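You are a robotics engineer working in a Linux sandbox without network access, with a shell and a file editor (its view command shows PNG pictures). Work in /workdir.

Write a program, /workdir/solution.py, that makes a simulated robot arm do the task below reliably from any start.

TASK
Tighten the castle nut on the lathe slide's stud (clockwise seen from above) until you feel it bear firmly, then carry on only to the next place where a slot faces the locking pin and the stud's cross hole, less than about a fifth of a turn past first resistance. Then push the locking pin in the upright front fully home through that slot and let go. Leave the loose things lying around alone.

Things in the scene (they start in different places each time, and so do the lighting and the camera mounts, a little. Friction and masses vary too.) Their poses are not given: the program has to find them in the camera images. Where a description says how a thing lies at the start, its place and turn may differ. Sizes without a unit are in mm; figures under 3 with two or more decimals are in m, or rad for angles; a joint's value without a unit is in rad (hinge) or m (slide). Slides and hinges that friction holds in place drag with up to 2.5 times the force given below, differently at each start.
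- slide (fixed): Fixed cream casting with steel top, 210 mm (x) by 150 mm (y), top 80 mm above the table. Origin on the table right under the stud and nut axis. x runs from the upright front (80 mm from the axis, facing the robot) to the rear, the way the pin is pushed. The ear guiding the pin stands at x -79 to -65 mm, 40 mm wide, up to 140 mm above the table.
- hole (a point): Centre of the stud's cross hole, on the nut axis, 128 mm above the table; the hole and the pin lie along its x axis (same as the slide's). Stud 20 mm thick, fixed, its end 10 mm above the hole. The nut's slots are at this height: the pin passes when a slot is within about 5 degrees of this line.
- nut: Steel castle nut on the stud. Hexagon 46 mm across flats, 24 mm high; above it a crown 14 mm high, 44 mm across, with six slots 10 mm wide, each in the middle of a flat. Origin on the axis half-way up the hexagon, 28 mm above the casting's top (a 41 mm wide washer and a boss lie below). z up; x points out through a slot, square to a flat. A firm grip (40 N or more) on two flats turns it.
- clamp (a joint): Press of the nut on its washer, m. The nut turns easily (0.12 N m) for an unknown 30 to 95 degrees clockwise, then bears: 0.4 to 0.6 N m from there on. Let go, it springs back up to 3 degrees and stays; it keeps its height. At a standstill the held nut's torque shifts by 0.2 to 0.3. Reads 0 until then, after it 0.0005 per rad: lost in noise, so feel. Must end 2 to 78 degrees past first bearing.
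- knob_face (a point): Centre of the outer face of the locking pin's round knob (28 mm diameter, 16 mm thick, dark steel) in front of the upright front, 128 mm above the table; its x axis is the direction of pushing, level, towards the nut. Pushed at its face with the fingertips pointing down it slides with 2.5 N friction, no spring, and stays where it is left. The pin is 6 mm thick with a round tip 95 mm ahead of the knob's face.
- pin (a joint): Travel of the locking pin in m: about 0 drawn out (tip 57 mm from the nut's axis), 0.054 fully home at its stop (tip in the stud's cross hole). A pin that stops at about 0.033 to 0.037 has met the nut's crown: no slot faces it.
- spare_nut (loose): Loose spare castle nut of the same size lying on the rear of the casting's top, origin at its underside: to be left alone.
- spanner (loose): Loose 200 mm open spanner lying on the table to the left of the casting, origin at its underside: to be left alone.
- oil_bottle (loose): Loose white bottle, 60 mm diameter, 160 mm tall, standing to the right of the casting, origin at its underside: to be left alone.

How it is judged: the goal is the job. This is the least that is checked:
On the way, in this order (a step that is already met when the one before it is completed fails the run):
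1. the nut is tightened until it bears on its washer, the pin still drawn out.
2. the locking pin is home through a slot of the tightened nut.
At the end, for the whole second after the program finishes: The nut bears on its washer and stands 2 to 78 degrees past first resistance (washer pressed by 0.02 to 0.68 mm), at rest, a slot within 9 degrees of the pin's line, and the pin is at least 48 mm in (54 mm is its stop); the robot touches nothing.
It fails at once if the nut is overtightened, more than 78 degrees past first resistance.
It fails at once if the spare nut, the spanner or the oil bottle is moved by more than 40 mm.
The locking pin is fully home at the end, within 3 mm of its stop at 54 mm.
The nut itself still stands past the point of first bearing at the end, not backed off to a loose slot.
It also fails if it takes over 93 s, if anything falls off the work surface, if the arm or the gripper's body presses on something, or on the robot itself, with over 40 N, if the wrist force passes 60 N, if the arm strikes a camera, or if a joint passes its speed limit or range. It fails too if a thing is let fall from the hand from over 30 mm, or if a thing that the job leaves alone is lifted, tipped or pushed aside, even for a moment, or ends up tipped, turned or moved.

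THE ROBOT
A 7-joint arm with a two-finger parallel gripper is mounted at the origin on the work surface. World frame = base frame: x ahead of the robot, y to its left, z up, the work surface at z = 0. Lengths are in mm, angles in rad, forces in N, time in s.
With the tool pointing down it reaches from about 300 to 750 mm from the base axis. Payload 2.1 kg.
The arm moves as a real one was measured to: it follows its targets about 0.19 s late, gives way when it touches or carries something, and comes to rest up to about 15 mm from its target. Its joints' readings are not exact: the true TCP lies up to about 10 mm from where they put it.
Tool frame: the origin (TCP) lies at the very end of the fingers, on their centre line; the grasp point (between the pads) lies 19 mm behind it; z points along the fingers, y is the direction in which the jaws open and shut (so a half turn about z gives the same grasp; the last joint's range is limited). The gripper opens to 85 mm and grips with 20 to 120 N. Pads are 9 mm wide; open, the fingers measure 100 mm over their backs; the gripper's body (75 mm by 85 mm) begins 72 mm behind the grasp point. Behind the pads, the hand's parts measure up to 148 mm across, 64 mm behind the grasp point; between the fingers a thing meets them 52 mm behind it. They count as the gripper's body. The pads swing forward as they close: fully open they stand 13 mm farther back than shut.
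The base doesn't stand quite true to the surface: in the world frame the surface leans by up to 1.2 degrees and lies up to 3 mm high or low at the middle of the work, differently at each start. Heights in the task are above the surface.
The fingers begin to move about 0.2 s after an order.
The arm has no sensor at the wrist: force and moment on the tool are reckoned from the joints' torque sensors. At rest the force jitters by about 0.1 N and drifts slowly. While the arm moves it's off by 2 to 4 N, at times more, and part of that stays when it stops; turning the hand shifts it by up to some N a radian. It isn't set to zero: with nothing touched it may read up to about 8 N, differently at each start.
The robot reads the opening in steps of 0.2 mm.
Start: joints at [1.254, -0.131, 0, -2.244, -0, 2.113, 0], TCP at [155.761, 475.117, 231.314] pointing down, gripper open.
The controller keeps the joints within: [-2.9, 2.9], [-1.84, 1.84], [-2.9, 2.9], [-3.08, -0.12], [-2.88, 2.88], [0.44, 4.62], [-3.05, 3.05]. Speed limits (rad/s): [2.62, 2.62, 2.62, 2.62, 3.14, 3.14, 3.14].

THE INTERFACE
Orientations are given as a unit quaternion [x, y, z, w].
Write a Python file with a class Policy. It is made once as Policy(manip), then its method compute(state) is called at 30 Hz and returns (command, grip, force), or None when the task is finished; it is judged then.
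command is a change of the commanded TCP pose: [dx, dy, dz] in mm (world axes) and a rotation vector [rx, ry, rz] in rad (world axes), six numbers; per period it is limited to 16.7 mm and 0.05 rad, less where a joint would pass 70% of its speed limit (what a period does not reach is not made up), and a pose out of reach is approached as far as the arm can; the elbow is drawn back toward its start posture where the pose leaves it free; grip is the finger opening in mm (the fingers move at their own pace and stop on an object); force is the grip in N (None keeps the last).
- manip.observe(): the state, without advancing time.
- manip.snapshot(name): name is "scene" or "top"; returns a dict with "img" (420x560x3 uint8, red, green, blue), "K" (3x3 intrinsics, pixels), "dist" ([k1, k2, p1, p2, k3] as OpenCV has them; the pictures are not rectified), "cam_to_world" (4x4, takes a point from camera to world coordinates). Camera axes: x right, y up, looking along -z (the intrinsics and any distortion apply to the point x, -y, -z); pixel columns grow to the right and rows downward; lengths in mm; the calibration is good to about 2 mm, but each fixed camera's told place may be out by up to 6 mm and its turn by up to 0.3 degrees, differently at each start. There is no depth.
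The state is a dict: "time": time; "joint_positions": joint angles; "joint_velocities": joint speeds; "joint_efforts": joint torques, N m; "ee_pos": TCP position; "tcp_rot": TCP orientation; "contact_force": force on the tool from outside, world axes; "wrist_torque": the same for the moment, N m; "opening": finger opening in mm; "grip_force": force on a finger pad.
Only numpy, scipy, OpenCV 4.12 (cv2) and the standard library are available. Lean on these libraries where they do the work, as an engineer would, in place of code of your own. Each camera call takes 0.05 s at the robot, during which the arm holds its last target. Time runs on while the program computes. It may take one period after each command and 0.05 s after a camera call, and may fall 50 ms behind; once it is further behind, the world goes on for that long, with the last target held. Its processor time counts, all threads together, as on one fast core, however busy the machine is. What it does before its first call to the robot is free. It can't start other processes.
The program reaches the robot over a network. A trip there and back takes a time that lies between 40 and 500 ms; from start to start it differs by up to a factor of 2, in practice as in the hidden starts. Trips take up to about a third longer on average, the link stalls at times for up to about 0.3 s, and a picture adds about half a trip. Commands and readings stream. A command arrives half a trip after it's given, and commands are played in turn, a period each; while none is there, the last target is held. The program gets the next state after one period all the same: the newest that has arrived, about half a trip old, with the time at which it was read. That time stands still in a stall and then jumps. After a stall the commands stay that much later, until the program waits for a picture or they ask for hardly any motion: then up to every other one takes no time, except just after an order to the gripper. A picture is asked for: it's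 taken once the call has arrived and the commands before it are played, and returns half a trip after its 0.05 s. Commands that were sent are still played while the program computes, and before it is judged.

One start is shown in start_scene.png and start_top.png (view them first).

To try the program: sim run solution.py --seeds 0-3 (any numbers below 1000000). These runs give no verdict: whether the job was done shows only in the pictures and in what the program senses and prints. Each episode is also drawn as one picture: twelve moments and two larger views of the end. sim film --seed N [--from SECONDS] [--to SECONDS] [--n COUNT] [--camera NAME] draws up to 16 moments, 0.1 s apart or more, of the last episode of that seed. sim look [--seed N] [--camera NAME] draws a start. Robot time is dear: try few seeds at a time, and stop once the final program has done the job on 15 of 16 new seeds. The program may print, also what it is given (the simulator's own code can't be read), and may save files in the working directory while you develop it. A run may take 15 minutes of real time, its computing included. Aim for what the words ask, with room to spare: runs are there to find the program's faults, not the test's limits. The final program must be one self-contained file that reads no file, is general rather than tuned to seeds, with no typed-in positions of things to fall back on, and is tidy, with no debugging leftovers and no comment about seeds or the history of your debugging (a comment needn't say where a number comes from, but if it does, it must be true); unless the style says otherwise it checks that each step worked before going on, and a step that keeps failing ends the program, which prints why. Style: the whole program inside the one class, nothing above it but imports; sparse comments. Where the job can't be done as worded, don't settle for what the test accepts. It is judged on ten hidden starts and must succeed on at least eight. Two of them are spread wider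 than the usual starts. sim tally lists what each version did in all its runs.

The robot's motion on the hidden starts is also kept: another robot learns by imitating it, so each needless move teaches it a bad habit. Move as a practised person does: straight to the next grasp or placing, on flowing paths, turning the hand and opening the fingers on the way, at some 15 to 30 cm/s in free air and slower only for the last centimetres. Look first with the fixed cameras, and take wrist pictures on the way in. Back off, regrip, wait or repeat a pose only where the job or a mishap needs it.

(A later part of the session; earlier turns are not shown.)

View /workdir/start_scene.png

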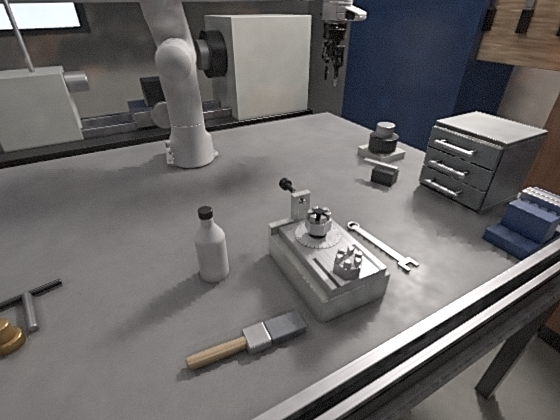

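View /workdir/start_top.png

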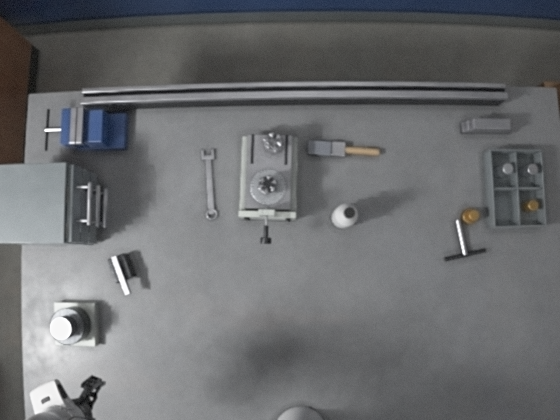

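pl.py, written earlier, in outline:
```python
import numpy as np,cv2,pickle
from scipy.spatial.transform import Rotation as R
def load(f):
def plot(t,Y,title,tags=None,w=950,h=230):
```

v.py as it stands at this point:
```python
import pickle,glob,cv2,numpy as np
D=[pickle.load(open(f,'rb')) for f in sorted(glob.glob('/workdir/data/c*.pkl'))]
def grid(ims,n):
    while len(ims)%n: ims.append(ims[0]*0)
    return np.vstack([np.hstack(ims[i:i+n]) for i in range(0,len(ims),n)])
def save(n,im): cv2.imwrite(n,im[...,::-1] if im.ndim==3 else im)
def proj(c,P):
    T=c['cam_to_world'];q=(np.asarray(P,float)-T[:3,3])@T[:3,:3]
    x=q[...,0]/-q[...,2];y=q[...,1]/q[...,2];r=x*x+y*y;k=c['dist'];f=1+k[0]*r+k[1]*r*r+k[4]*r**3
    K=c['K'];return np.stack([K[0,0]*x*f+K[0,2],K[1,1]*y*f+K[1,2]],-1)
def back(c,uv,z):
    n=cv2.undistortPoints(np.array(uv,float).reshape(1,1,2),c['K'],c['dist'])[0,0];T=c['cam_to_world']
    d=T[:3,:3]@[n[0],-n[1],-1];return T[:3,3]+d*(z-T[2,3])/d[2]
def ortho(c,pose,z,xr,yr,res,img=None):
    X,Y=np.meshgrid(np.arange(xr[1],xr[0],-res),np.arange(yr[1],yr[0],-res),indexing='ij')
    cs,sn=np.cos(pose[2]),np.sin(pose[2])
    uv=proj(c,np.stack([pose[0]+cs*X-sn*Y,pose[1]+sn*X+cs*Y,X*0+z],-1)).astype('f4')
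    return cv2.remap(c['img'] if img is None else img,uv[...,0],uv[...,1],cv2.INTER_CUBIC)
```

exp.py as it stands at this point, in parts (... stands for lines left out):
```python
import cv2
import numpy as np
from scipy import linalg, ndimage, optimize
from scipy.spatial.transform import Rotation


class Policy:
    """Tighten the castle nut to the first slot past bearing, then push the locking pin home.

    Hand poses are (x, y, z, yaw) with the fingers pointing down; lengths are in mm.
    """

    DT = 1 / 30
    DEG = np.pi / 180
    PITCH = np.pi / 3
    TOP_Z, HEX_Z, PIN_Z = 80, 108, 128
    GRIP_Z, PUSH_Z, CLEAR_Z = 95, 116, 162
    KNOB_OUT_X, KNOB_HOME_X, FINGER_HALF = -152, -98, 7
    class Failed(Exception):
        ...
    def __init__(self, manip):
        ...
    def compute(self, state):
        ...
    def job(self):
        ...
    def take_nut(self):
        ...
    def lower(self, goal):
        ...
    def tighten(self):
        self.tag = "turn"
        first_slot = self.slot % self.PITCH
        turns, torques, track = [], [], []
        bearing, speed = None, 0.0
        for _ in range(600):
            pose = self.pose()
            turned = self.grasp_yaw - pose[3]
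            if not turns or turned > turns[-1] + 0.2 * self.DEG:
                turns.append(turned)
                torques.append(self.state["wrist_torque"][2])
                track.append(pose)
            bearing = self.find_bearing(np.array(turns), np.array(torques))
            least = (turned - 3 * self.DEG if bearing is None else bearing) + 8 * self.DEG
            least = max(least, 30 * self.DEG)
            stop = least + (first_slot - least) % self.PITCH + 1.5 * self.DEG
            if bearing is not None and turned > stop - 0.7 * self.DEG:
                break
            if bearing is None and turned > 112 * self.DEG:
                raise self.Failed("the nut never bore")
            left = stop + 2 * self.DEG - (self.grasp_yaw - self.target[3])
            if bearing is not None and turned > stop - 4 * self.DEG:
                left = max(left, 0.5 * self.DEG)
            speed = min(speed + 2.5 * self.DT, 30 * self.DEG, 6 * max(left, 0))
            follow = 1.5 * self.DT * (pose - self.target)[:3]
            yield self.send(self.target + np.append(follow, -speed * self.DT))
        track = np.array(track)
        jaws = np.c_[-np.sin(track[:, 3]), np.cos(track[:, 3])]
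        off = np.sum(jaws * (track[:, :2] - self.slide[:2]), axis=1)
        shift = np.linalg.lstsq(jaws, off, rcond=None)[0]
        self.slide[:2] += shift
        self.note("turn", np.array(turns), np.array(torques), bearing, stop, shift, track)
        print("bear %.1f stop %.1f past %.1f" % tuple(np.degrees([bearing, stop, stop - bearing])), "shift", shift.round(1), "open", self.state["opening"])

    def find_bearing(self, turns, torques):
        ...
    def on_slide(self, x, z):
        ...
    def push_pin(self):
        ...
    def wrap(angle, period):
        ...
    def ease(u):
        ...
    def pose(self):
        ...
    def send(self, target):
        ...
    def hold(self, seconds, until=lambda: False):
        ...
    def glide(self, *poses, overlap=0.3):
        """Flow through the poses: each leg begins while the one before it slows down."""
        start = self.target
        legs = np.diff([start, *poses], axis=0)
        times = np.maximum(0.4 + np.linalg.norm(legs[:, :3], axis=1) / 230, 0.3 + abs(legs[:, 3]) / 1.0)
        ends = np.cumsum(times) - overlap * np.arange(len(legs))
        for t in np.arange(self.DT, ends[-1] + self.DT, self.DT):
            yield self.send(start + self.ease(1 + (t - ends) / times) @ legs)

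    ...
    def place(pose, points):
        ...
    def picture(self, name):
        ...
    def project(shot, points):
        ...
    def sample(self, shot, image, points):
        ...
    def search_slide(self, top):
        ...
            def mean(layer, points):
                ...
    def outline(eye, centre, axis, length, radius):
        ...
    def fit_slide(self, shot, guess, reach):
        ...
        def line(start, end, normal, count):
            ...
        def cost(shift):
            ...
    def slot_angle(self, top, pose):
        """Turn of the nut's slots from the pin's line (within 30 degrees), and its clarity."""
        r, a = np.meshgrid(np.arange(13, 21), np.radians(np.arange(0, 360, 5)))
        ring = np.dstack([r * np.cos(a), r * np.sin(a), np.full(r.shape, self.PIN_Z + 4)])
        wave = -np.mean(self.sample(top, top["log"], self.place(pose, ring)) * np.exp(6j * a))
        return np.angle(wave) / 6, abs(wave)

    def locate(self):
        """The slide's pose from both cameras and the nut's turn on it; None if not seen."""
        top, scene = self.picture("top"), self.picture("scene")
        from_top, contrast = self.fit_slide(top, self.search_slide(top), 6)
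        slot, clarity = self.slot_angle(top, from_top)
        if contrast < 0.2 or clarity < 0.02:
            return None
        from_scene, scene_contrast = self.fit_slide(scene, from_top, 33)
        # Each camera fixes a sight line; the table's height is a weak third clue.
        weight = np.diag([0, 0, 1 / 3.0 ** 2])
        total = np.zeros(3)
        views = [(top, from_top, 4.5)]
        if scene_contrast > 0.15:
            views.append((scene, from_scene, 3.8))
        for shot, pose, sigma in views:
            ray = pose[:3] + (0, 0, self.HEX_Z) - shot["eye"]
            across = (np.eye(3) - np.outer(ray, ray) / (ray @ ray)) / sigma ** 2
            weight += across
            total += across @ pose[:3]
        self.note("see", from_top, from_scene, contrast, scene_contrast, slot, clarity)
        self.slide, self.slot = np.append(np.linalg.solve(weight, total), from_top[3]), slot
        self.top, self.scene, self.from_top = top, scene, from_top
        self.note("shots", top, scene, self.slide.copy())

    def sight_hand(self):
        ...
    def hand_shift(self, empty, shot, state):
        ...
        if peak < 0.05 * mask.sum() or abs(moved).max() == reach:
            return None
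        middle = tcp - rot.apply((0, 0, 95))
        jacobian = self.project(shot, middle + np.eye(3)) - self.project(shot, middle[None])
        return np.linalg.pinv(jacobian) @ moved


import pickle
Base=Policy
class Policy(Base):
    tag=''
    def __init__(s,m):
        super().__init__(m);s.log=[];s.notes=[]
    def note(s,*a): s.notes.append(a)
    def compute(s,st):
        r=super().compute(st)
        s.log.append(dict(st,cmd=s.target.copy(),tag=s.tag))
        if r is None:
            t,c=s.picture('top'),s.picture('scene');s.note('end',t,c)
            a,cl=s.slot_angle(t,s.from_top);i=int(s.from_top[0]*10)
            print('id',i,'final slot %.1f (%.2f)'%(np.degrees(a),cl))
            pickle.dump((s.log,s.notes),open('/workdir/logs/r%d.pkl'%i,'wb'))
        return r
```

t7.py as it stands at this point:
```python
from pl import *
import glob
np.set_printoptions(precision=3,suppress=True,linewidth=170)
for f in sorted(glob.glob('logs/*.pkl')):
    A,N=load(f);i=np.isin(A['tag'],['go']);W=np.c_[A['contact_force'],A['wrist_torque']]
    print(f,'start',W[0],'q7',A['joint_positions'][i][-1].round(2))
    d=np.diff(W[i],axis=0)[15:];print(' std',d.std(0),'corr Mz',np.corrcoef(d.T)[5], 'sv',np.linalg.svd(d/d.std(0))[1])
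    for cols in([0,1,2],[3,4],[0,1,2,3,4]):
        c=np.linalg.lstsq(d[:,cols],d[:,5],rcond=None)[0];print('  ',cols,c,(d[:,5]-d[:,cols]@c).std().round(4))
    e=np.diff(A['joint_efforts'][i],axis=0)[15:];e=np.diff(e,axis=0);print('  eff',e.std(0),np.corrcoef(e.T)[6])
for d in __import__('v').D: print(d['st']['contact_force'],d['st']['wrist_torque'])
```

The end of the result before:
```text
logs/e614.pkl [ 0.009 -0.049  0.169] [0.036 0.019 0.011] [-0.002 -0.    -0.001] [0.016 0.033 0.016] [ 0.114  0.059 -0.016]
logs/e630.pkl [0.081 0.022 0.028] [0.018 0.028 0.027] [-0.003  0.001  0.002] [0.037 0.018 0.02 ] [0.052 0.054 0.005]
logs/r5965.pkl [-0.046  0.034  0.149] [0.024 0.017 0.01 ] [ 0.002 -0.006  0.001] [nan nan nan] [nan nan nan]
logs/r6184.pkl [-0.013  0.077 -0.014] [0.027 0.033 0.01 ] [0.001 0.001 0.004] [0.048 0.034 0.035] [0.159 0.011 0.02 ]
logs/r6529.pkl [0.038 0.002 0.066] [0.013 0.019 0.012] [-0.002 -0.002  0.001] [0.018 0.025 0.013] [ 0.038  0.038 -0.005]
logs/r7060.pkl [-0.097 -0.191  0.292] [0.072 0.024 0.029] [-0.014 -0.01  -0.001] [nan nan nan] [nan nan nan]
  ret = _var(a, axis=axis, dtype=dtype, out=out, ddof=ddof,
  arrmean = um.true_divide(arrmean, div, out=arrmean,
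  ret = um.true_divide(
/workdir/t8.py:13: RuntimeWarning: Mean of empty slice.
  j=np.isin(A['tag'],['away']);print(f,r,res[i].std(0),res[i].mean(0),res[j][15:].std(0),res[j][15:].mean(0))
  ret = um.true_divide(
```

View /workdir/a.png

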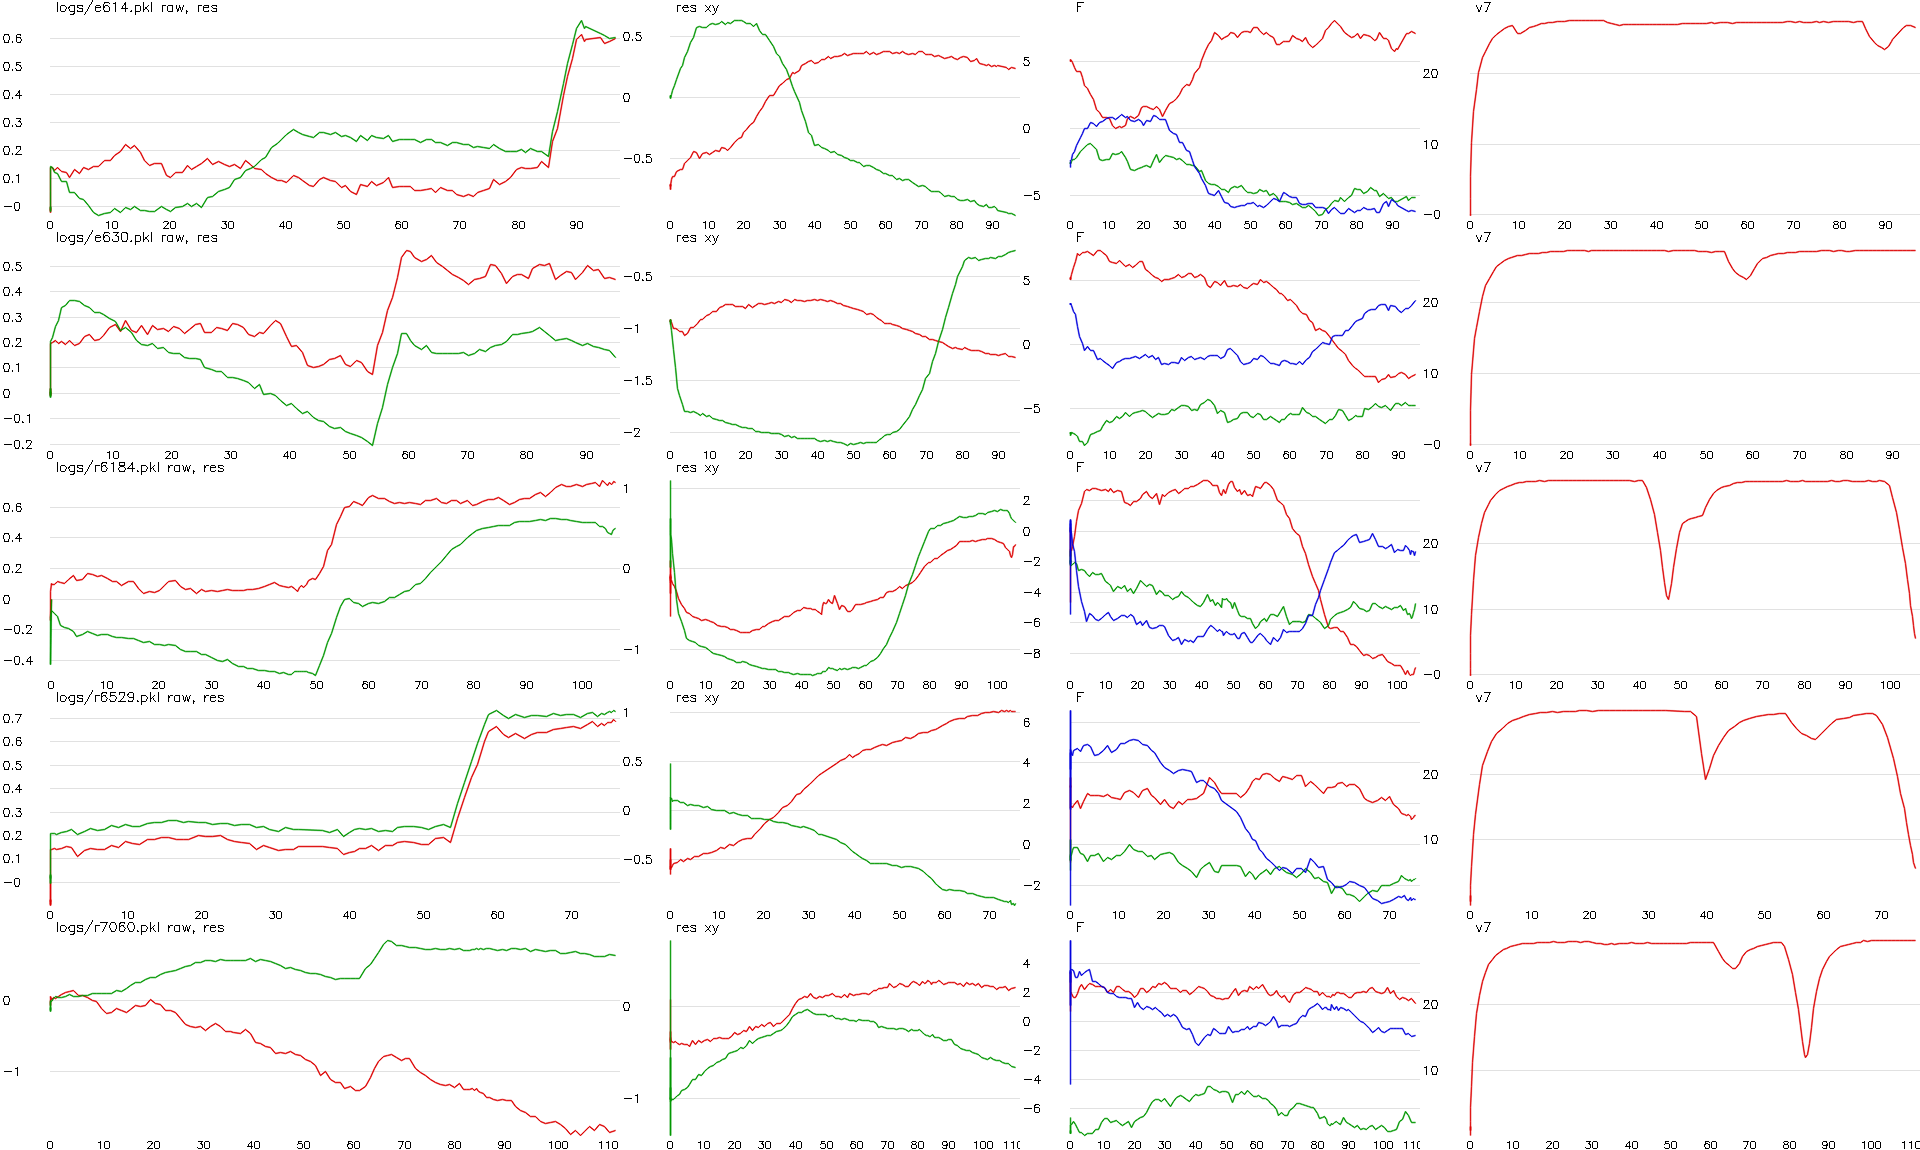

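```bash
cd /workdir; cat > t9.py <<'E'
from pl import *
import v,glob
from scipy import optimize
np.set_printoptions(precision=1,suppress=True,linewidth=170)
def cases():
    C=[]
    for f,k in(('logs/e614.pkl',1),('logs/e630.pkl',0)):
        A,N=load(f);emp={'log':np.log(v.D[k]['scene']['img'].mean(2,dtype='f4')+10)}
        for n,tag in((2,'fix'),(3,'close')):
            i=np.where(A['tag']==tag)[0][0];C.append((emp,N[n][1],{a:A[a][i] for a in A}))
    for f in sorted(glob.glob('logs/r*.pkl')):
        A,N=load(f);N={n[0]:n[1:] for n in N};C.append((N['shots'][1],)+N['hover'])
    return C
def parts(p):
    P=[[(p[0]*np.cos(a),p[0]*np.sin(a),h) for a in np.arange(0,6.28,.3) for h in(p[1],200)]]
    pr=[(p[2],[(-p[3],150),(p[3],150),(-p[3],p[4]),(p[3],p[4]),(-p[5],p[6]),(p[5],p[6])])]
    for s in(-1,1):
        pr+=[(w,[(s*y,h) for y,h in c]) for w,c in(
          (p[7],[(44,p[8]),(p[9],p[8]),(44,65),(p[9],65)]),
          (p[10],[(p[11],p[12]),(p[13],p[14]),(p[15],p[16]),(p[17],p[18])]),
          (p[19],[(30,p[20]),(30,p[21]),(62,p[20]),(62,p[21])]),
          (p[22],[(p[23],p[24]),(p[23]+8,p[24]+7),(p[25]+8,p[26]+7),(p[25],p[26])]))]
    return P+[[(x,y,h) for y,h in c for x in(-w,w)] for w,c in pr]
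p0=np.array([37,132,13,35,108,15,93, 6.5,26,52, 13,52,58,73,64,68,120,57,120, 8,110,120, 17,44,58,10,104.])
def render(P,c,st,sh,box,S=3):
    rot=R.from_quat(st['tcp_rot']);m=np.zeros((box[3]*S,box[2]*S),'u1')
    for q in P:
        px=(v.proj(c,st['ee_pos']+rot.apply(np.multiply(q,(1,1,-1))))+sh-box[:2]+.5)*S-.5
        cv2.fillConvexPoly(m,cv2.convexHull(np.rint(px*16).astype('i4')),255,cv2.LINE_AA,4)
    return m
def evid(e,c,st):
    E=np.clip(e['log']-c['log']-.3,-.15,.15);E[(e['log']<np.log(75))]=0
    E[:int(v.proj(c,st['ee_pos']+[0,0,140])[1])]=0;return E
if __name__=='__main__':
    C=cases();B=[];EE=[]
    for e,c,st in C:
        u=v.proj(c,st['ee_pos']).astype(int);b=np.array([u[0]-60,max(u[1]-125,0),120,145]);B.append(b)
        EE.append(cv2.resize(evid(e,c,st)[b[1]:b[1]+b[3],b[0]:b[0]+b[2]],None,fx=3,fy=3))
    SH=np.tile([1.,-5],(len(C),1));p=p0.copy()
    sc=lambda P,k,s:(render(P,C[k][1],C[k][2],s,B[k])*EE[k]).sum()/255/9
    for it in range(6):
        P=parts(p)
        for k in range(len(C)):
            r=8 if it==0 else 1;stp=1 if it==0 else .33
            SH[k]=max((SH[k]+[a,b] for a in np.arange(-r,r+.01,stp) for b in np.arange(-r,r+.01,stp)),key=lambda s:sc(P,k,s))
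        f=lambda p:(lambda P:sum(sc(P,k,SH[k]) for k in range(len(C))))(parts(p))-.02*((p-p0)**2).sum()
        for j in range(len(p)): p=max((p+d*np.eye(len(p))[j] for d in(0,-1,1,-2,2)),key=f)
        print(f(p),p,SH.T)
    ims=[]
    for k,(e,c,st) in enumerate(C):
        b=B[k];im=cv2.resize(c['img'][b[1]:b[1]+b[3],b[0]:b[0]+b[2]],None,fx=4,fy=4,interpolation=cv2.INTER_CUBIC)
        m=render(parts(p),c,st,SH[k],b,4);cv2.drawContours(im,cv2.findContours((m>127).astype('u1'),cv2.RETR_LIST,1)[0],-1,(255,0,0))
        for y in(-46,46):
            for x in(-4.5,4.5):
                w=v.proj(c,st['ee_pos']+R.from_quat(st['tcp_rot']).apply((x,y,-13)))+SH[k]-b[:2];cv2.circle(im,tuple(((w+.5)*4).astype(int)),2,(0,255,0),-1)
        ims.append(im)
    v.save('a.png',v.grid(ims[:12],4));v.save('b.png',v.grid([(e*800+128).astype('u1') for e in EE[:12]],4))
E
time python3 t9.py
```

View /workdir/a.png

View /workdir/b.png

```text
1562.881728515625 [ 36.  132.   11.   35.  106.   15.   91.    7.5  24.   54.   12.   53.   60.   72.   65.   68.  121.   57.  120.    6.  108.  118.   16.   46.   60.    8.  103. ] [[  1.   1.   2.   1.   0.   2.   0.   2.]
 [-11. -10.  -6.  -7.  -9.  -8.  -4.  -8.]]
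1584.340517578125 [ 35.  132.   11.   35.  106.   16.   89.    7.5  22.   54.   12.   53.   62.   73.   66.   67.  121.   58.  120.    6.  107.  118.   16.   47.   62.    8.  104. ] [[  1.    0.7   1.7   1.7  -0.3   2.    0.7   1.7]
 [-10.7 -10.   -5.7  -6.   -9.   -7.3  -5.   -7.7]]
1589.219052734375 [ 35.  132.   11.   35.  107.   15.   87.    7.5  22.   54.   12.   55.   62.   73.   66.   67.  122.   58.  120.    6.  108.  118.   16.   47.   63.    8.  104. ] [[  1.    0.7   1.7   1.3  -0.3   2.    0.6   2. ]
 [-10.4  -9.7  -5.7  -6.   -9.   -7.4  -5.7  -7.7]]
1593.957294921875 [ 35.  132.   11.   35.  108.   17.   85.    7.5  22.   54.   12.   57.   64.   73.   66.   67.  122.   58.  120.    6.  108.  118.   16.   46.   64.    8.  104. ] [[  1.    0.6   1.6   1.3  -0.4   2.    0.6   2. ]
 [-10.4  -9.7  -5.7  -6.   -9.   -7.4  -5.3  -7.7]]
1597.125029296875 [ 34.  132.   11.   35.  109.   17.   83.    7.5  22.   54.   12.   59.   64.   73.   66.   67.  122.   58.  120.    7.  108.  118.   16.   46.   64.    8.  104. ] [[  1.    0.6   1.6   1.3  -0.4   2.    0.6   2. ]
 [-10.4  -9.7  -5.7  -5.7  -9.   -7.4  -5.4  -7.7]]
1599.3141455078126 [ 34.  132.   11.   35.  109.   16.   81.    7.5  22.   53.   12.   61.   64.   73.   66.   67.  122.   58.  120.    7.  107.  118.   16.   46.   63.    8.  104. ] [[  1.    0.6   1.6   1.6  -0.4   2.    0.6   2. ]
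 [-10.4  -9.7  -5.7  -5.7  -8.7  -7.1  -5.4  -7.4]]

real	0m5.369s
user	0m5.747s
sys	0m0.122s
```

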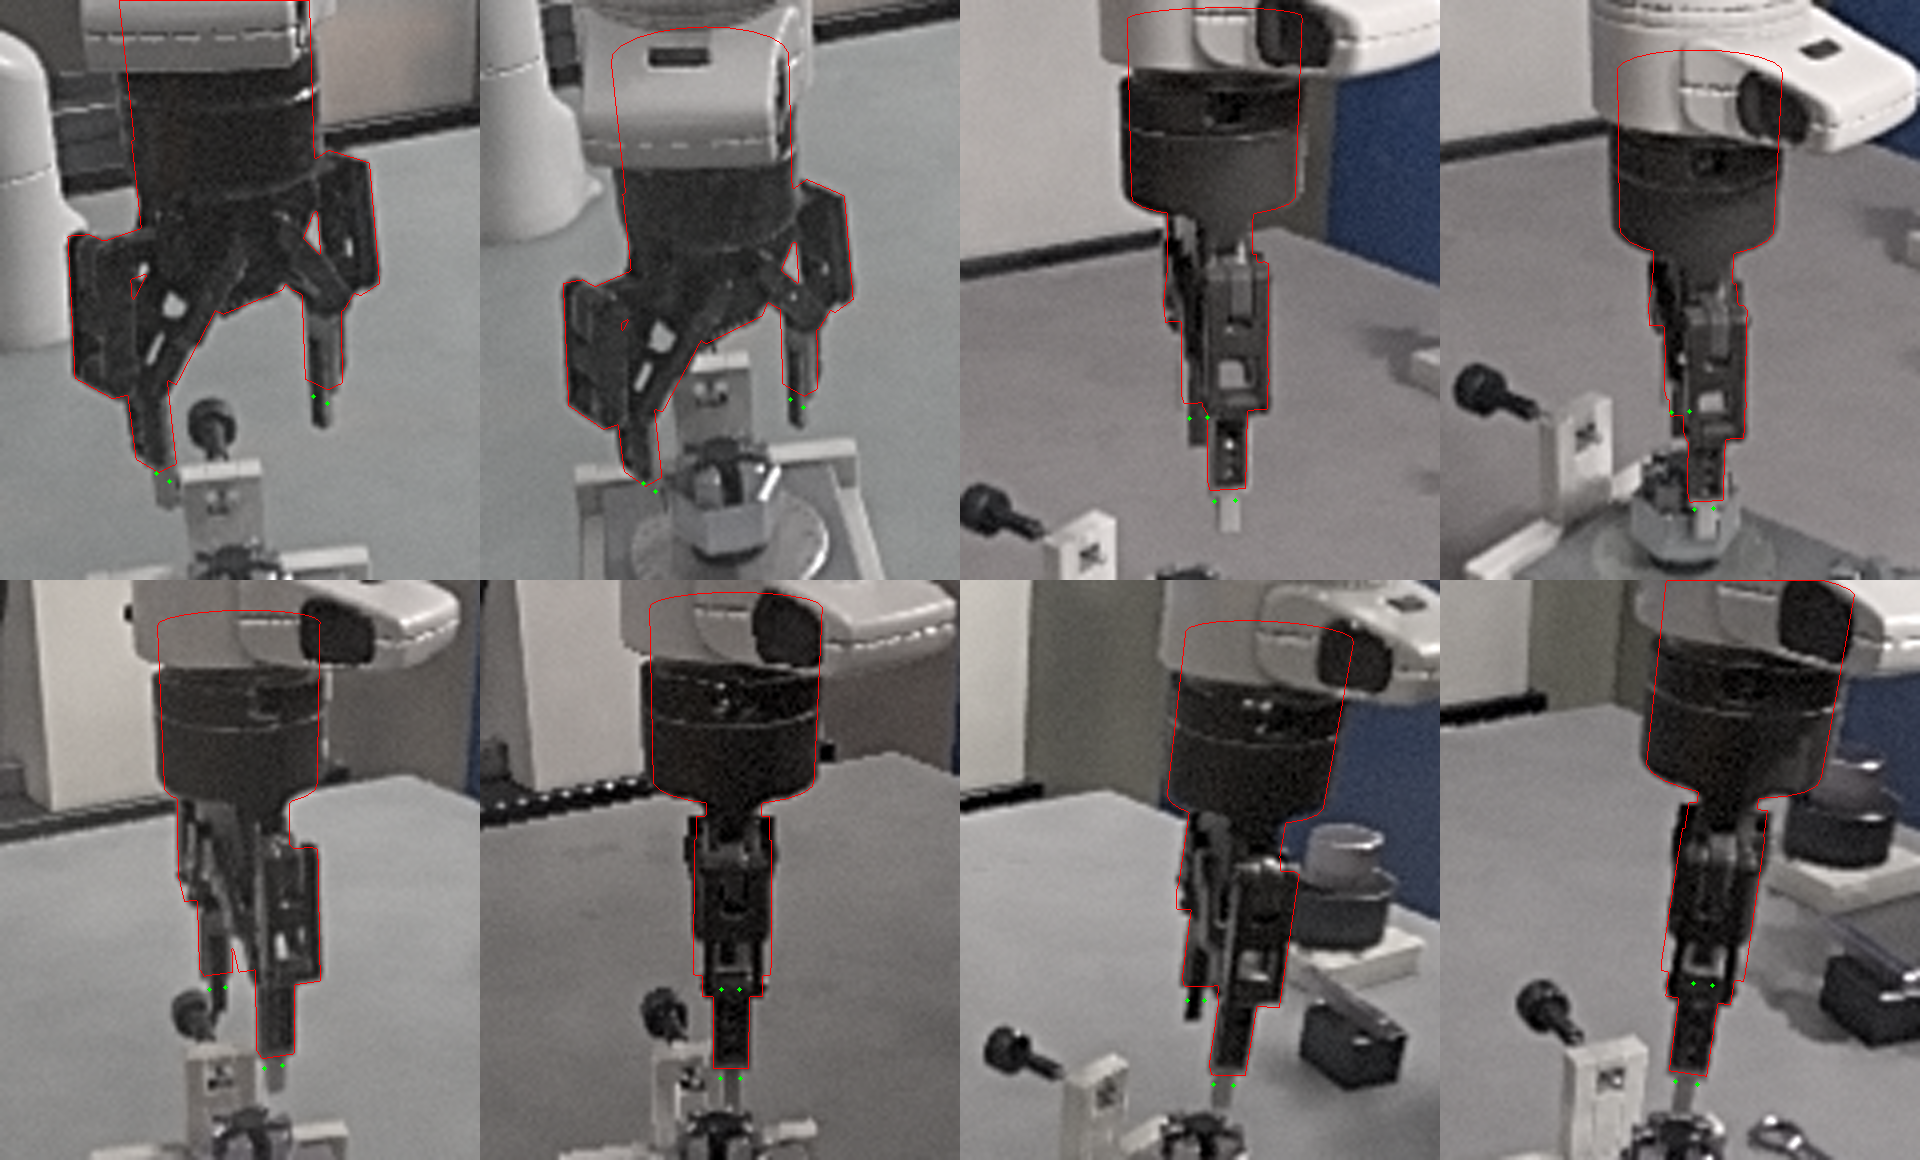

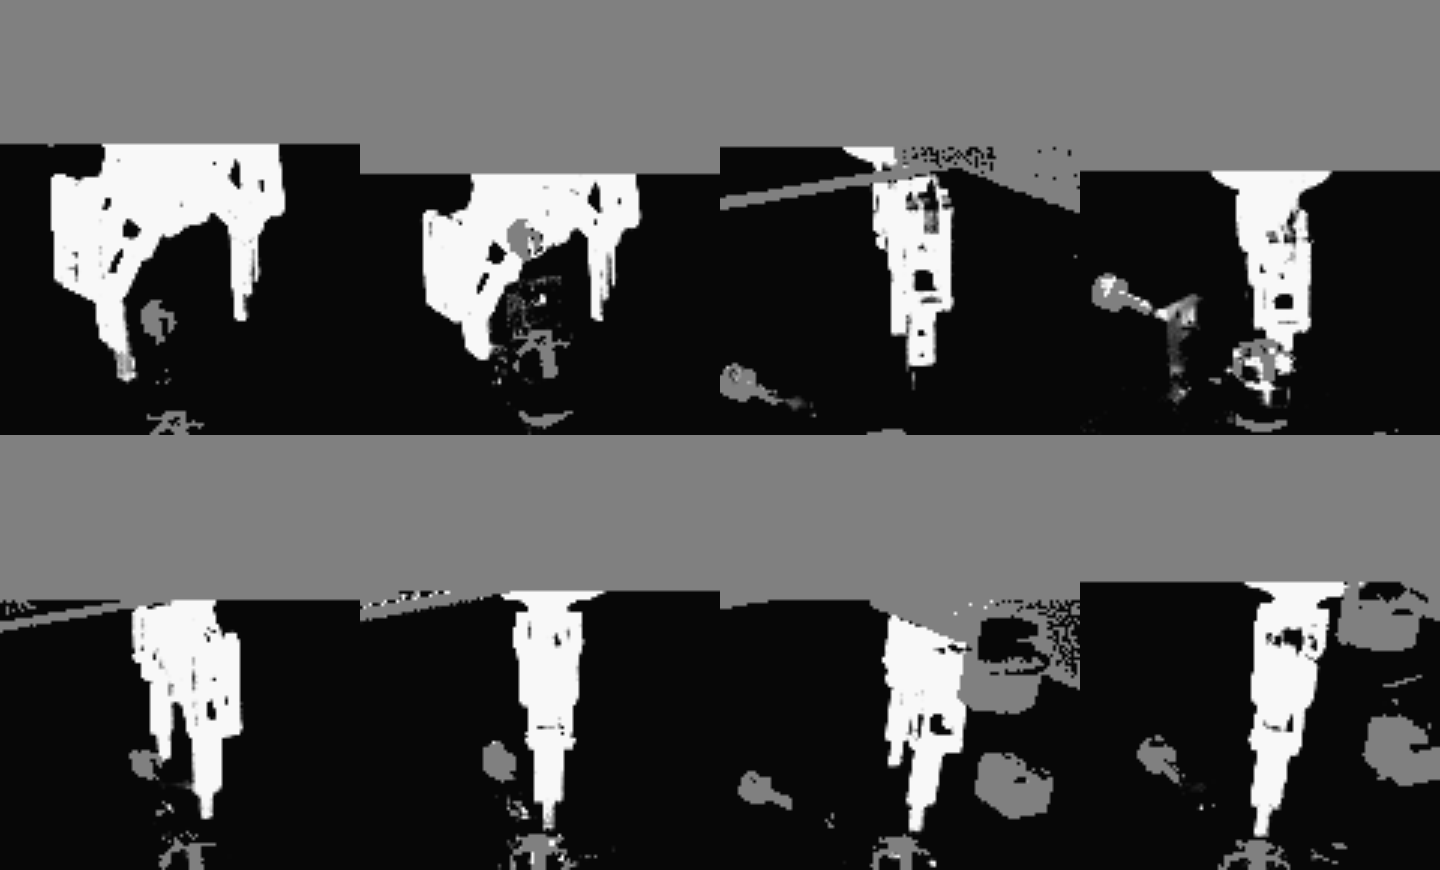

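```bash
cd /workdir; python3 - <<'E'
s=open('vis.txt').read()
a=s.index("    def locate(self):")
s=s[:a]+'''    def hand_mask(self, shot, state):
        """Silhouette of the open hand's black parts, where the joints put it."""
        # Plates in the tool frame: half thickness in x, then corners as (y, height over the TCP).
        plates = [(11, [(0, 162), (35, 162), (35, 121), (16, 95), (0, 95)]),
                  (7.5, [(44, 34), (53, 34), (53, 77), (44, 77)]),
                  (12, [(57, 76), (73, 78), (67, 134), (58, 132)]),
                  (7, [(30, 120), (62, 120), (62, 130), (30, 130)]),
                  (16, [(46, 75), (54, 82), (16, 123), (8, 116)])]
        parts = [[(x, side * y, -h) for y, h in corners for x in (-half, half)]
                 for half, corners in plates for side in (-1, 1)]
        parts.append([(36 * np.cos(a), 36 * np.sin(a), -h) for a in np.arange(0, 6.3, 0.3) for h in (144, 210)])
        rotation = Rotation.from_quat(state["tcp_rot"])
        mask = np.zeros(shot["log"].shape, np.uint8)
        for part in parts:
            pixels = self.project(shot, state["ee_pos"] + rotation.apply(part)).T
            cv2.fillConvexPoly(mask, cv2.convexHull(np.rint(pixels * 16).astype(np.int32)), 1, shift=4)
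        return mask.astype(np.float32)

    def hand_offset(self, shot, state):
        """How far from where the joints put it the hand appears in a scene picture, or None."""
        empty, tcp, reach = self.scene["log"], state["ee_pos"], 16
        darker = (empty - shot["log"] - 0.3).clip(-0.15, 0.15) / 0.15
        darker[empty < np.log(70)] = 0
        darker[:max(int(self.project(shot, tcp + (0, 0, 155))[1]), 0)] = 0
        mask = self.hand_mask(shot, state)
        x, y, w, h = cv2.boundingRect(mask.astype(np.uint8))
        window = np.pad(darker, reach)[y:y + h + 2 * reach, x:x + w + 2 * reach]
        score = cv2.matchTemplate(window, mask[y:y + h, x:x + w], cv2.TM_CCORR)
        score = cv2.resize(score, None, fx=3, fy=3, interpolation=cv2.INTER_CUBIC)
        _, peak, _, at = cv2.minMaxLoc(score)
        pixels = (np.array(at) - 1) / 3 - reach
        self.note("hand", pixels, peak / mask.sum())
        if peak < 0.15 * mask.sum() or abs(pixels).max() > reach - 1:
            return None
        middle = tcp + [(0, 0, 80)]
        return np.linalg.pinv(self.project(shot, middle + np.eye(3)) - self.project(shot, middle)) @ pixels

    def fuse(self):
        """Set the slide's place, in the arm's own coordinates, from all sightings so far.

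        Unknowns: the slide's true place, the scene camera's error and the arm's error.
        """
        slide, camera, arm = np.eye(9).reshape(3, 3, 9)
        rows, values = [slide[2:] / 3, camera / 3.8, arm / 4], [np.zeros(7)]
        sightings = [(self.top, self.from_top[:3], slide, self.from_top[:3], 4.5)]
        if self.from_scene is not None:
            sightings.append((self.scene, self.from_scene[:3], slide + camera, self.from_scene[:3], 1.0))
        if self.hand_seen is not None:
            sightings.append((self.scene, self.from_top[:3] + (0, 0, 120), arm + camera, self.hand_seen, 1.5))
        for shot, point, unknown, value, sigma in sightings:
            across = linalg.null_space([point + (0, 0, self.HEX_Z) - shot["eye"]]).T / sigma
            rows.append(across @ unknown)
            values.append(across @ value)
        best = np.linalg.lstsq(np.vstack(rows), np.concatenate(values), rcond=None)[0]
        self.slide = np.append((slide - arm) @ best, self.from_top[3])

    def locate(self):
        """Find the slide and the nut's turn on it with both cameras."""
        for _ in range(3):
            self.top, self.scene = self.picture("top"), self.picture("scene")
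            self.from_top, contrast = self.fit_slide(self.top, self.search_slide(self.top), 6)
            self.slot, clarity = self.slot_angle(self.top, self.from_top)
            if contrast > 0.25 and clarity > 0.03:
                break
        else:
            raise self.Failed("the slide and its nut are not to be seen in the top picture")
        pose, contrast = self.fit_slide(self.scene, self.from_top, 33)
        self.from_scene = pose if contrast > 0.2 else None
        self.fuse()
        self.note("see", self.from_top, pose, contrast, self.slot, clarity)
        self.note("shots", self.top, self.scene, self.slide.copy())
'''
open('vis.txt','w').write(s)
E
cat > t10.py <<'E'
from pl import *
import v,glob,t9
from scipy import ndimage,optimize,linalg
Rotation=R
exec("class V:\n    TOP_Z=80;PIN_Z=128;HEX_Z=108;hand_seen=None\n    def note(s,*a): s.n=a\n"+open('vis.txt').read())
class M:
    def __init__(s,d):s.d=d
    def snapshot(s,n):return s.d[n]
for f in sorted(glob.glob('logs/*.pkl')):
    A,N=load(f)
    if 'logs/e' in f:
        d=v.D[1 if '614' in f else 0];i=np.where(A['tag']=='fix')[0][0];hov=(N[2][1],{a:A[a][i] for a in A})
    else:
        N={n[0]:n[1:] for n in N};d=dict(top=N['shots'][0],scene=N['shots'][1]);hov=N['hover']
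    o=V();o.manip=M(d);o.locate();s0=o.slide.copy();o.hand_seen=o.hand_offset(*hov);o.fuse()
    k=(A['tag']=='turn');k[np.where(k)[0][:12]]=0
    if k.sum():
        J=np.c_[-np.sin(A['yaw'][k]),np.cos(A['yaw'][k])];c=np.linalg.lstsq(J,(J*A['ee_pos'][k,:2]).sum(1),rcond=None)[0]
    else:c=s0[:2]*np.nan
    print(f,o.n[1],'%.2f'%o.n[2],'true-top',c-o.from_top[:2],'true-fused',c-s0[:2],'true-hand',c-o.slide[:2],'corr',(o.slide-s0)[:3])
E
python3 t10.py
```

```text
logs/e614.pkl [ 1.7 -3.3] 0.49 true-top [-1.7 -9.3] true-fused [ 3.6 -7.5] true-hand [ 5.3 -2.6] corr [-1.7 -4.9 -0.5]
logs/e630.pkl [1.  0.3] 0.18 true-top [  8.7 -16.9] true-fused [  7.4 -12.7] true-hand [ 7.9 -9. ] corr [-0.5 -3.7 -2.9]
logs/r5965.pkl [-0.3 -3.3] 0.41 true-top [nan nan] true-fused [nan nan] true-hand [nan nan] corr [ 1.7 -0.4 -2.7]
logs/r6184.pkl [ 1.7 -0.7] 0.37 true-top [-2.7 -7.9] true-fused [-1.4 -6.9] true-hand [ 0.2 -3.7] corr [-1.6 -3.2 -0.3]
logs/r6529.pkl [-0.3  0.3] 0.30 true-top [ 4.2 -2.6] true-fused [ 3.4 -3.4] true-hand [ 2.9 -4.5] corr [0.5 1.1 0.6]
logs/r7060.pkl [ 0.7 -0.7] 0.34 true-top [ 5.9 -7.4] true-fused [ 5.7 -7.6] true-hand [ 5.7 -6.7] corr [-0.  -0.9 -0.9]
```

```bash
cd /workdir; cat > ctl.txt <<'E'
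import cv2
import numpy as np
from scipy import linalg, ndimage, optimize
from scipy.spatial.transform import Rotation


class Policy:
    """Tighten the castle nut to the first slot past bearing, then push the locking pin home.

    Slide and hand poses are (x, y, z, yaw), the fingers pointing down; a "turn" is clockwise.
    """

    DT = 1 / 30
    DEG = np.pi / 180
    PITCH = np.pi / 3
    TRIES = 3
    TOP_Z, HEX_Z, PIN_Z = 80, 108, 128
    GRIP_Z, PUSH_Z, CLEAR_Z = 95, 116, 165
    KNOB_OUT_X, KNOB_HOME_X, FINGER_HALF = -152, -98, 9
    SPRING_BACK = 2 * DEG
    RAMP = 5 * DEG
    ARM_ERROR = (-4, 5, 0)

    class Failed(Exception):
        pass

    def __init__(self, manip):
        self.manip = manip
        self.grip, self.force = 85, 80
        self.state = self.target = self.hand_seen = self.lever = None
        self.steps = self.job()

    def compute(self, state):
        self.state = state
        try:
            return next(self.steps, None)
        except self.Failed as reason:
            print("Stopped:", reason)
            return None

    # ---------------------------------------------------------------- the job

    def job(self):
        self.target = np.append(self.state["ee_pos"], self.yaw())
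        self.locate()
        yield from self.approach()
        yield from self.take_nut()
        past = yield from self.tighten()
        for attempt in range(self.TRIES):
            if attempt:
                past = yield from self.realign(past)
            if (yield from self.push_pin()):
                print(f"Pin home, nut {past / self.DEG:.0f} degrees past first resistance.")
                return
        raise self.Failed("the pin keeps meeting the nut's crown")

    def on_slide(self, x, z, yaw=None):
        return np.append(self.place(self.slide, (x, 0, z)), self.slide[3] if yaw is None else yaw)

    def grasp_yaw(self):
        """Yaw for flats that keep the open fingers off the pin and leave the wrist room to turn."""
        off_pin = self.slot + np.pi / 2 + self.PITCH * np.arange(-3, 4)
        wrist = np.arctan2(self.slide[1], self.slide[0]) - self.slide[3] - off_pin
        cost = abs(wrist + 0.8) + 10 * (wrist > -0.05) + 10 * (abs(np.cos(off_pin)) < 0.45)
        return self.slide[3] + off_pin[cost.argmin()]

    def approach(self):
        """Fly to above the nut, learning the torque reading's error, and sight the hand there."""
        self.tag = "go"
        rows, moments = [], []
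        for command in self.glide(self.on_slide(0, self.CLEAR_Z, self.grasp_yaw())):
            force, moment = self.wrench()
            rows.append(np.cross(np.eye(3), force).T)
            moments.append(moment)
            yield command
        # In free air the moment reading is the force reading's error on a lever fixed in the hand.
        self.lever = np.linalg.lstsq(np.vstack(rows), np.concatenate(moments), rcond=None)[0]
        yield from self.hold(0.1)
        shot = self.picture("scene")
        state = self.manip.observe()
        self.hand_seen = self.hand_offset(shot, state)
        self.note("hover", shot, state)
        self.fuse()
        self.note("fused", self.slide.copy(), self.lever)

    def take_nut(self):
        """From above the nut: come down around it and grip two flats."""
        for _ in range(self.TRIES):
            yaw = self.grasp_yaw()
            self.tag = "down"
            snag = yield from self.lower(self.on_slide(0, self.GRIP_Z, yaw))
            if snag is not None:
                print("snag", snag)
                self.slide[:2] += 10 * snag
                yield from self.glide(self.on_slide(0, self.CLEAR_Z, yaw))
                continue
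            self.tag = "close"
            self.grip = 0
            yield from self.hold(2.5, until=lambda: self.state["grip_force"] > 0.8 * self.force)
            if 39 < self.state["opening"] < 45.5:
                self.gripped_at = yaw
                return
            print("bad grip", self.state["opening"])
            self.slide[:2] = self.state["ee_pos"][:2]
            yield from self.leave_nut(self.on_slide(-200, self.CLEAR_Z))
            yield from self.return_to_nut()
        raise self.Failed("no grip on two flats of the nut")

    def lower(self, goal):
        """Descend to the goal; if a finger lands on something, return the side it is on."""
        start, rest = self.target, self.wrench()
        # Coming down, the arm's friction leaves the hand a little short of its target.
        bias = np.append(5 * goal[:2] / np.hypot(*goal[:2]), (0, 0))
        for t in np.arange(self.DT, 3.0, self.DT):
            error = goal - self.pose()
            force, moment = self.wrench() - rest
            if force[2] < -9:
                side = -np.sign(moment[0] + 0.28 * force[1])
                return side * np.array([np.sin(goal[3]), -np.cos(goal[3])])
            if t > 0.8:
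                bias[:2] += 1.5 * self.DT * error[:2]
            if t > 1.2 and abs(error[2]) < 8 and np.hypot(*error[:2]) < 3:
                break
            share = self.ease(t / np.array([0.6, 0.6, 1.2, 0.6]))
            yield self.send(start + (goal + bias - start) * share)
        return None

    def tighten(self):
        """Turn until the nut bears and on to the next slot; return the turn past first resistance."""
        self.tag = "turn"
        track, samples = [], [(0.0, 0.0, 0.0)]
        speed = stop = 0.0
        for _ in range(round(20 / self.DT)):
            turned = self.gripped_at - self.pose()[3]
            if turned > samples[-1][0] + 0.3 * self.DEG:
                force, moment = self.wrench()
                samples.append((turned, -moment[2], np.cross(self.lever, force)[2] - moment[2]))
                track.append(self.pose())
            bearing = self.find_bearing(np.array(samples))
            if bearing is None:
                if turned > 110 * self.DEG:
                    raise self.Failed("the nut does not come to bear")
                # Pass a slot only when it is clear that the nut cannot bear firmly there.
                least = max(turned + 4.5 * self.DEG, 36 * self.DEG)
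            else:
                least = np.clip(stop - self.DEG, bearing + 8 * self.DEG, bearing + 13 * self.DEG)
            stop = least + (self.slot - least) % self.PITCH
            if bearing is not None and turned > stop + self.SPRING_BACK - self.DEG:
                break
            speed = yield from self.turn_toward(stop + self.SPRING_BACK, speed)
        else:
            raise self.Failed("the nut will not turn as far as a slot")
        # The nut's axis lay midway between the jaws all along: that pins it down for the push.
        track = np.array(track)
        jaws = np.c_[-np.sin(track[:, 3]), np.cos(track[:, 3])]
        gaps = np.sum(jaws * (track[:, :2] - self.slide[:2]), axis=1)
        shift = np.linalg.lstsq(jaws, gaps, rcond=None)[0]
        self.slide[:2] += shift
        self.note("turn", np.array(samples), bearing, stop, shift, self.gripped_at)
        print("bear %.1f stop %.1f" % tuple(np.degrees([bearing, stop])), "shift", shift.round(1), "open", self.state["opening"], "lever", self.lever.round(2))
        return stop - bearing

    def turn_toward(self, turn, speed, sense=1):
        """One step of turning the held nut, yielding to its axis; returns the new speed."""
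        error = self.pose() - self.target
        left = sense * (turn - self.gripped_at + self.target[3]) + 1.5 * self.DEG
        if sense * error[3] < 5 * self.DEG:
            left = max(left, 0.3 * self.DEG)
        speed = min(speed + 2.5 * self.DT, 28 * self.DEG, 6 * max(left, 0))
        yield self.send(self.target + self.DT * np.append(1.5 * error[:3], -sense * speed))
        return speed

    def find_bearing(self, samples):
        """Turn at which the torque began its short steep rise, or None.

        Samples are (turn, torque as read, torque less the lever error). Both torques drift,
        for different reasons, so the rise must stand out from the local trend in both.
        """
        turns = samples[:, 0]
        doubt = 0.08 + 1.5 * np.hypot(*self.lever[:2])
        best, bearing = 0.0, None
        for i in np.flatnonzero((turns > 18 * self.DEG) & (turns < turns[-1] - 3.4 * self.DEG)):
            first = min(np.searchsorted(turns, turns[i] - 7 * self.DEG), max(i - 5, 1))
            last = max(np.searchsorted(turns, turns[i] + 11 * self.DEG), i + 4)
            x = (turns[first:last] - turns[i]) / self.RAMP
            ramp = x.clip(0, 1)
            trend = np.vander(x, 2)
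            ramp -= trend @ np.linalg.lstsq(trend, ramp, rcond=None)[0]
            as_read, corrected = ramp @ samples[first:last, 1:] / (ramp @ ramp)
            if corrected > 0.24 and as_read > 0.3 - doubt and corrected * linalg.norm(ramp) > best:
                best, bearing = corrected * linalg.norm(ramp), turns[i]
        return bearing

    def leave_nut(self, *poses, shut=False):
        """Let go of the nut, rise clear of it and flow on through the poses."""
        self.tag = "open"
        self.grip = 70
        yield from self.hold(2.5, until=lambda: self.state["opening"] > 52)
        if self.state["opening"] <= 52:
            raise self.Failed("the fingers do not open")
        self.tag = "away"
        for command in self.glide(self.on_slide(0, self.CLEAR_Z + 5, self.target[3]), *poses):
            if shut and self.state["ee_pos"][2] > self.slide[2] + self.PIN_Z + 15:
                self.grip = 0
            yield command

    def push_pin(self):
        """Push the knob until the pin stops, and withdraw; True if it went home."""
        front = self.KNOB_OUT_X - self.FINGER_HALF - 14
        yield from self.leave_nut(self.on_slide(front, self.CLEAR_Z + 5),
                                  self.on_slide(front, self.PUSH_Z), shut=True)
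        self.tag = "push"
        axis = np.array([np.cos(self.slide[3]), np.sin(self.slide[3]), 0])

        def face(point):
            return (point[:3] - self.slide[:3]) @ axis + self.FINGER_HALF

        rest, speed, faces = self.state["contact_force"], 0.0, {}
        for _ in range(round(8 / self.DT)):
            now = self.state["time"]
            faces[now] = face(self.state["ee_pos"])
            still = faces[now] - np.interp(now - 0.25, list(faces), list(faces.values())) < 1.5
            push = (rest - self.state["contact_force"]) @ axis
            if still and push > 10:
                break
            lead = face(self.target) - faces[now]
            speed = min(speed + 300 * self.DT, 60 if face(self.target) < self.KNOB_HOME_X + 5 else 35)
            yield self.send(self.target + np.append(axis * speed * self.DT * (lead < 55), 0))
        print("push end %.1f force %.1f lead %.1f" % (faces[now], push, lead), (self.state["ee_pos"] - self.slide[:3])[2].round(1))
        self.tag = "back"
        short = self.KNOB_HOME_X - faces[now]
        back = faces[now] - self.FINGER_HALF - 20
        yield from self.glide(self.on_slide(back, self.PUSH_Z), self.on_slide(back - 15, self.CLEAR_Z))
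        yield from self.hold(1.0, until=lambda: self.state["ee_pos"][2] > self.slide[2] + self.PIN_Z + 20)
        if push <= 10 or not -10 < short < 30:
            raise self.Failed("the fingers did not push the pin up to a stop")
        return short < 10

    def return_to_nut(self):
        """With the hand in front of the slide: look at the slots afresh and go back over the nut."""
        self.grip = 85
        self.slot, clarity = self.slot_angle(self.picture("top"), self.from_top)
        if clarity < 0.03:
            raise self.Failed("the nut's slots are not to be seen")
        yield from self.glide(self.on_slide(0, self.CLEAR_Z + 5, self.grasp_yaw()))

    def realign(self, past):
        """The pin met the crown: turn the nearest permissible slot on to its line."""
        yield from self.glide(self.on_slide(-200, self.CLEAR_Z))
        yield from self.return_to_nut()
        yield from self.take_nut()
        print("realign", np.degrees(self.slot))
        self.tag = "again"
        sense, speed = np.sign(self.slot), 0.0
        turn = self.slot + sense * self.SPRING_BACK
        for _ in range(round(6 / self.DT)):
            if sense * (turn - self.gripped_at + self.pose()[3]) < self.DEG:
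                return past
            speed = yield from self.turn_toward(turn, speed, sense)
        raise self.Failed("the nut will not turn to line a slot up")

    # ---------------------------------------------------------------- the arm

    @staticmethod
    def ease(u):
        u = np.clip(u, 0, 1)
        return u * u * (3 - 2 * u)

    def yaw(self):
        x, y, _ = Rotation.from_quat(self.state["tcp_rot"]).apply((1, 0, 0))
        return np.arctan2(y, x)

    def pose(self):
        return np.append(self.state["ee_pos"], np.unwrap([self.target[3], self.yaw()])[1])

    def wrench(self):
        """Force and moment in the tool frame."""
        readings = [self.state["contact_force"], self.state["wrist_torque"]]
        return Rotation.from_quat(self.state["tcp_rot"]).apply(readings, inverse=True)

    def send(self, target):
        change, self.target = target - self.target, target
        return np.insert(change, 3, (0, 0)), self.grip, self.force

    def hold(self, seconds, until=lambda: False):
        for _ in range(round(seconds / self.DT)):
            if until():
                return
            yield self.send(self.target)

    def glide(self, *poses, overlap=0.3):
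        """Flow through the poses: each leg begins while the one before it slows down."""
        start = self.target
        legs = np.diff([start, *poses], axis=0)
        times = np.maximum(0.4 + np.linalg.norm(legs[:, :3], axis=1) / 230, 0.3 + abs(legs[:, 3]) / 1.0)
        ends = np.cumsum(times) - overlap * np.arange(len(legs))
        for t in np.arange(self.DT, ends[-1] + self.DT, self.DT):
            yield self.send(start + self.ease(1 + (t - ends) / times) @ legs)

E
python3 - <<'E'
s=open('vis.txt').read()
s=s.replace("""        rows, values = [slide[2:] / 3, camera / 3.8, arm / 4], [np.zeros(7)]
""","""        rows = [slide[2:] / 3, camera / 3.8, arm / 4]
        values = [np.zeros(4), np.divide(self.ARM_ERROR, 4)]
""")
open('vis.txt','w').write(s)
s=open('dev.txt').read()
s=s.replace("print('id',i,","""N={n[0]:n[1:] for n in s.notes}
            if 'turn' in N:
                ys=[R_.from_quat(l['tcp_rot']).apply((1,0,0)) for l in s.log if l['tag'] in('turn','open') and l['opening']<45]
                ys=np.unwrap([np.arctan2(y[1],y[0]) for y in ys]);print('over %.1f'%np.degrees(((N['turn'][4]-ys.min()-N['turn'][2])+1)%(2*np.pi)-1),'hand',N['hand'][0].round(1),round(N['hand'][1],2))
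            print('id',i,""").replace("import pickle","import pickle\nR_=Rotation")
open('dev.txt','w').write(s)
E
mkdir -p old; cp logs/* old/; cat ctl.txt vis.txt dev.txt > exp.py; sim run exp.py --seeds 4-9
```

```text
seed 4: ran (17.06 s, 0.07 s of it while the program computed)
  peaks (forces smoothed over 0.04 s; joint_speed as a share of its limit): {'wrist_N': 14.93, 'joint_speed': 0.26}
  printed:
    bear 34.1 stop 65.5 shift [ 5.3 -3.5] open 43.428000000000004 lever [-0.04  0.04  0.15]
    push end -97.8 force 10.9 lead 32.4 117.1
    Pin home, nut 31 degrees past first resistance.
    over 2.0 hand [ 0.7 -3.3] 0.46
    id 5965 final slot 2.2 (0.10)
seed 5: ran (17.33 s, 0.06 s of it while the program computed)
  peaks (forces smoothed over 0.04 s; joint_speed as a share of its limit): {'wrist_N': 14.63, 'joint_speed': 0.35}
  printed:
    bear 61.5 stop 85.1 shift [ 1.9 -2.5] open 43.428000000000004 lever [-0.1  -0.19  0.29]
    push end -97.8 force 10.5 lead 33.6 117.6
    Pin home, nut 24 degrees past first resistance.
    over 1.9 hand [ 1. -1.] 0.33
    id 7060 final slot 3.0 (0.10)
seed 6: ran (20.74 s)
  peaks (forces smoothed over 0.04 s; joint_speed as a share of its limit): {'wrist_N': 16.83, 'joint_speed': 0.4}
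  printed:
    bear 66.8 stop 109.0 shift [ 1.7 -1.4] open 43.197 lever [-0.12  0.15  0.15]
    push end -97.7 force 10.6 lead 34.5 117.3
    Pin home, nut 42 degrees past first resistance.
    over 2.0 hand [ 4.3 -0.7] 0.52
    id 6104 final slot 1.9 (0.10)
seed 7: ran (21.95 s)
  peaks (forces smoothed over 0.04 s; joint_speed as a share of its limit): {'wrist_N': 19.97, 'joint_speed': 0.37}
  printed:
    bear 94.0 stop 142.5 shift [ 2.1 -1.1] open 43.428000000000004 lever [ 0.05 -0.04  0.11]
    push end -98.5 force 10.6 lead 40.5 116.9
    Pin home, nut 48 degrees past first resistance.
    over 2.2 hand [ 1.7 -1.7] 0.31
    id 5639 final slot 3.3 (0.11)
seed 8: ran (20.75 s)
  peaks (forces smoothed over 0.04 s; joint_speed as a share of its limit): {'wrist_N': 18.51, 'joint_speed': 0.37}
  printed:
    bear 85.3 stop 147.0 shift [-2.2  1.4] open 43.428000000000004 lever [-0.07 -0.05  0.03]
    push end -98.2 force 11.8 lead 37.9 117.4
    Pin home, nut 62 degrees past first resistance.
    over 2.0 hand [0.3 2.3] 0.07
    id 5244 final slot 4.4 (0.11)
seed 9: ran (18.27 s)
  peaks (forces smoothed over 0.04 s; joint_speed as a share of its limit): {'wrist_N': 16.94, 'joint_speed': 0.28}
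  printed:
    bear 64.2 stop 78.5 shift [-2.8 -0.1] open 43.197 lever [-0.07 -0.07 -0.03]
    push end -97.6 force 10.1 lead 34.9 116.8
    Pin home, nut 14 degrees past first resistance.
    over 2.1 hand [ 3.7 -3. ] 0.25
    id 6046 final slot 3.0 (0.13)
seed 4 drawn, picture: /workdir/pics/film_24_4.png
seed 5 drawn, picture: /workdir/pics/film_24_5.png
seed 6 drawn, picture: /workdir/pics/film_24_6.png
seed 7 drawn, picture: /workdir/pics/film_24_7.png
seed 8 drawn, picture: /workdir/pics/film_24_8.png
seed 9 drawn, picture: /workdir/pics/film_24_9.png
6 run
```

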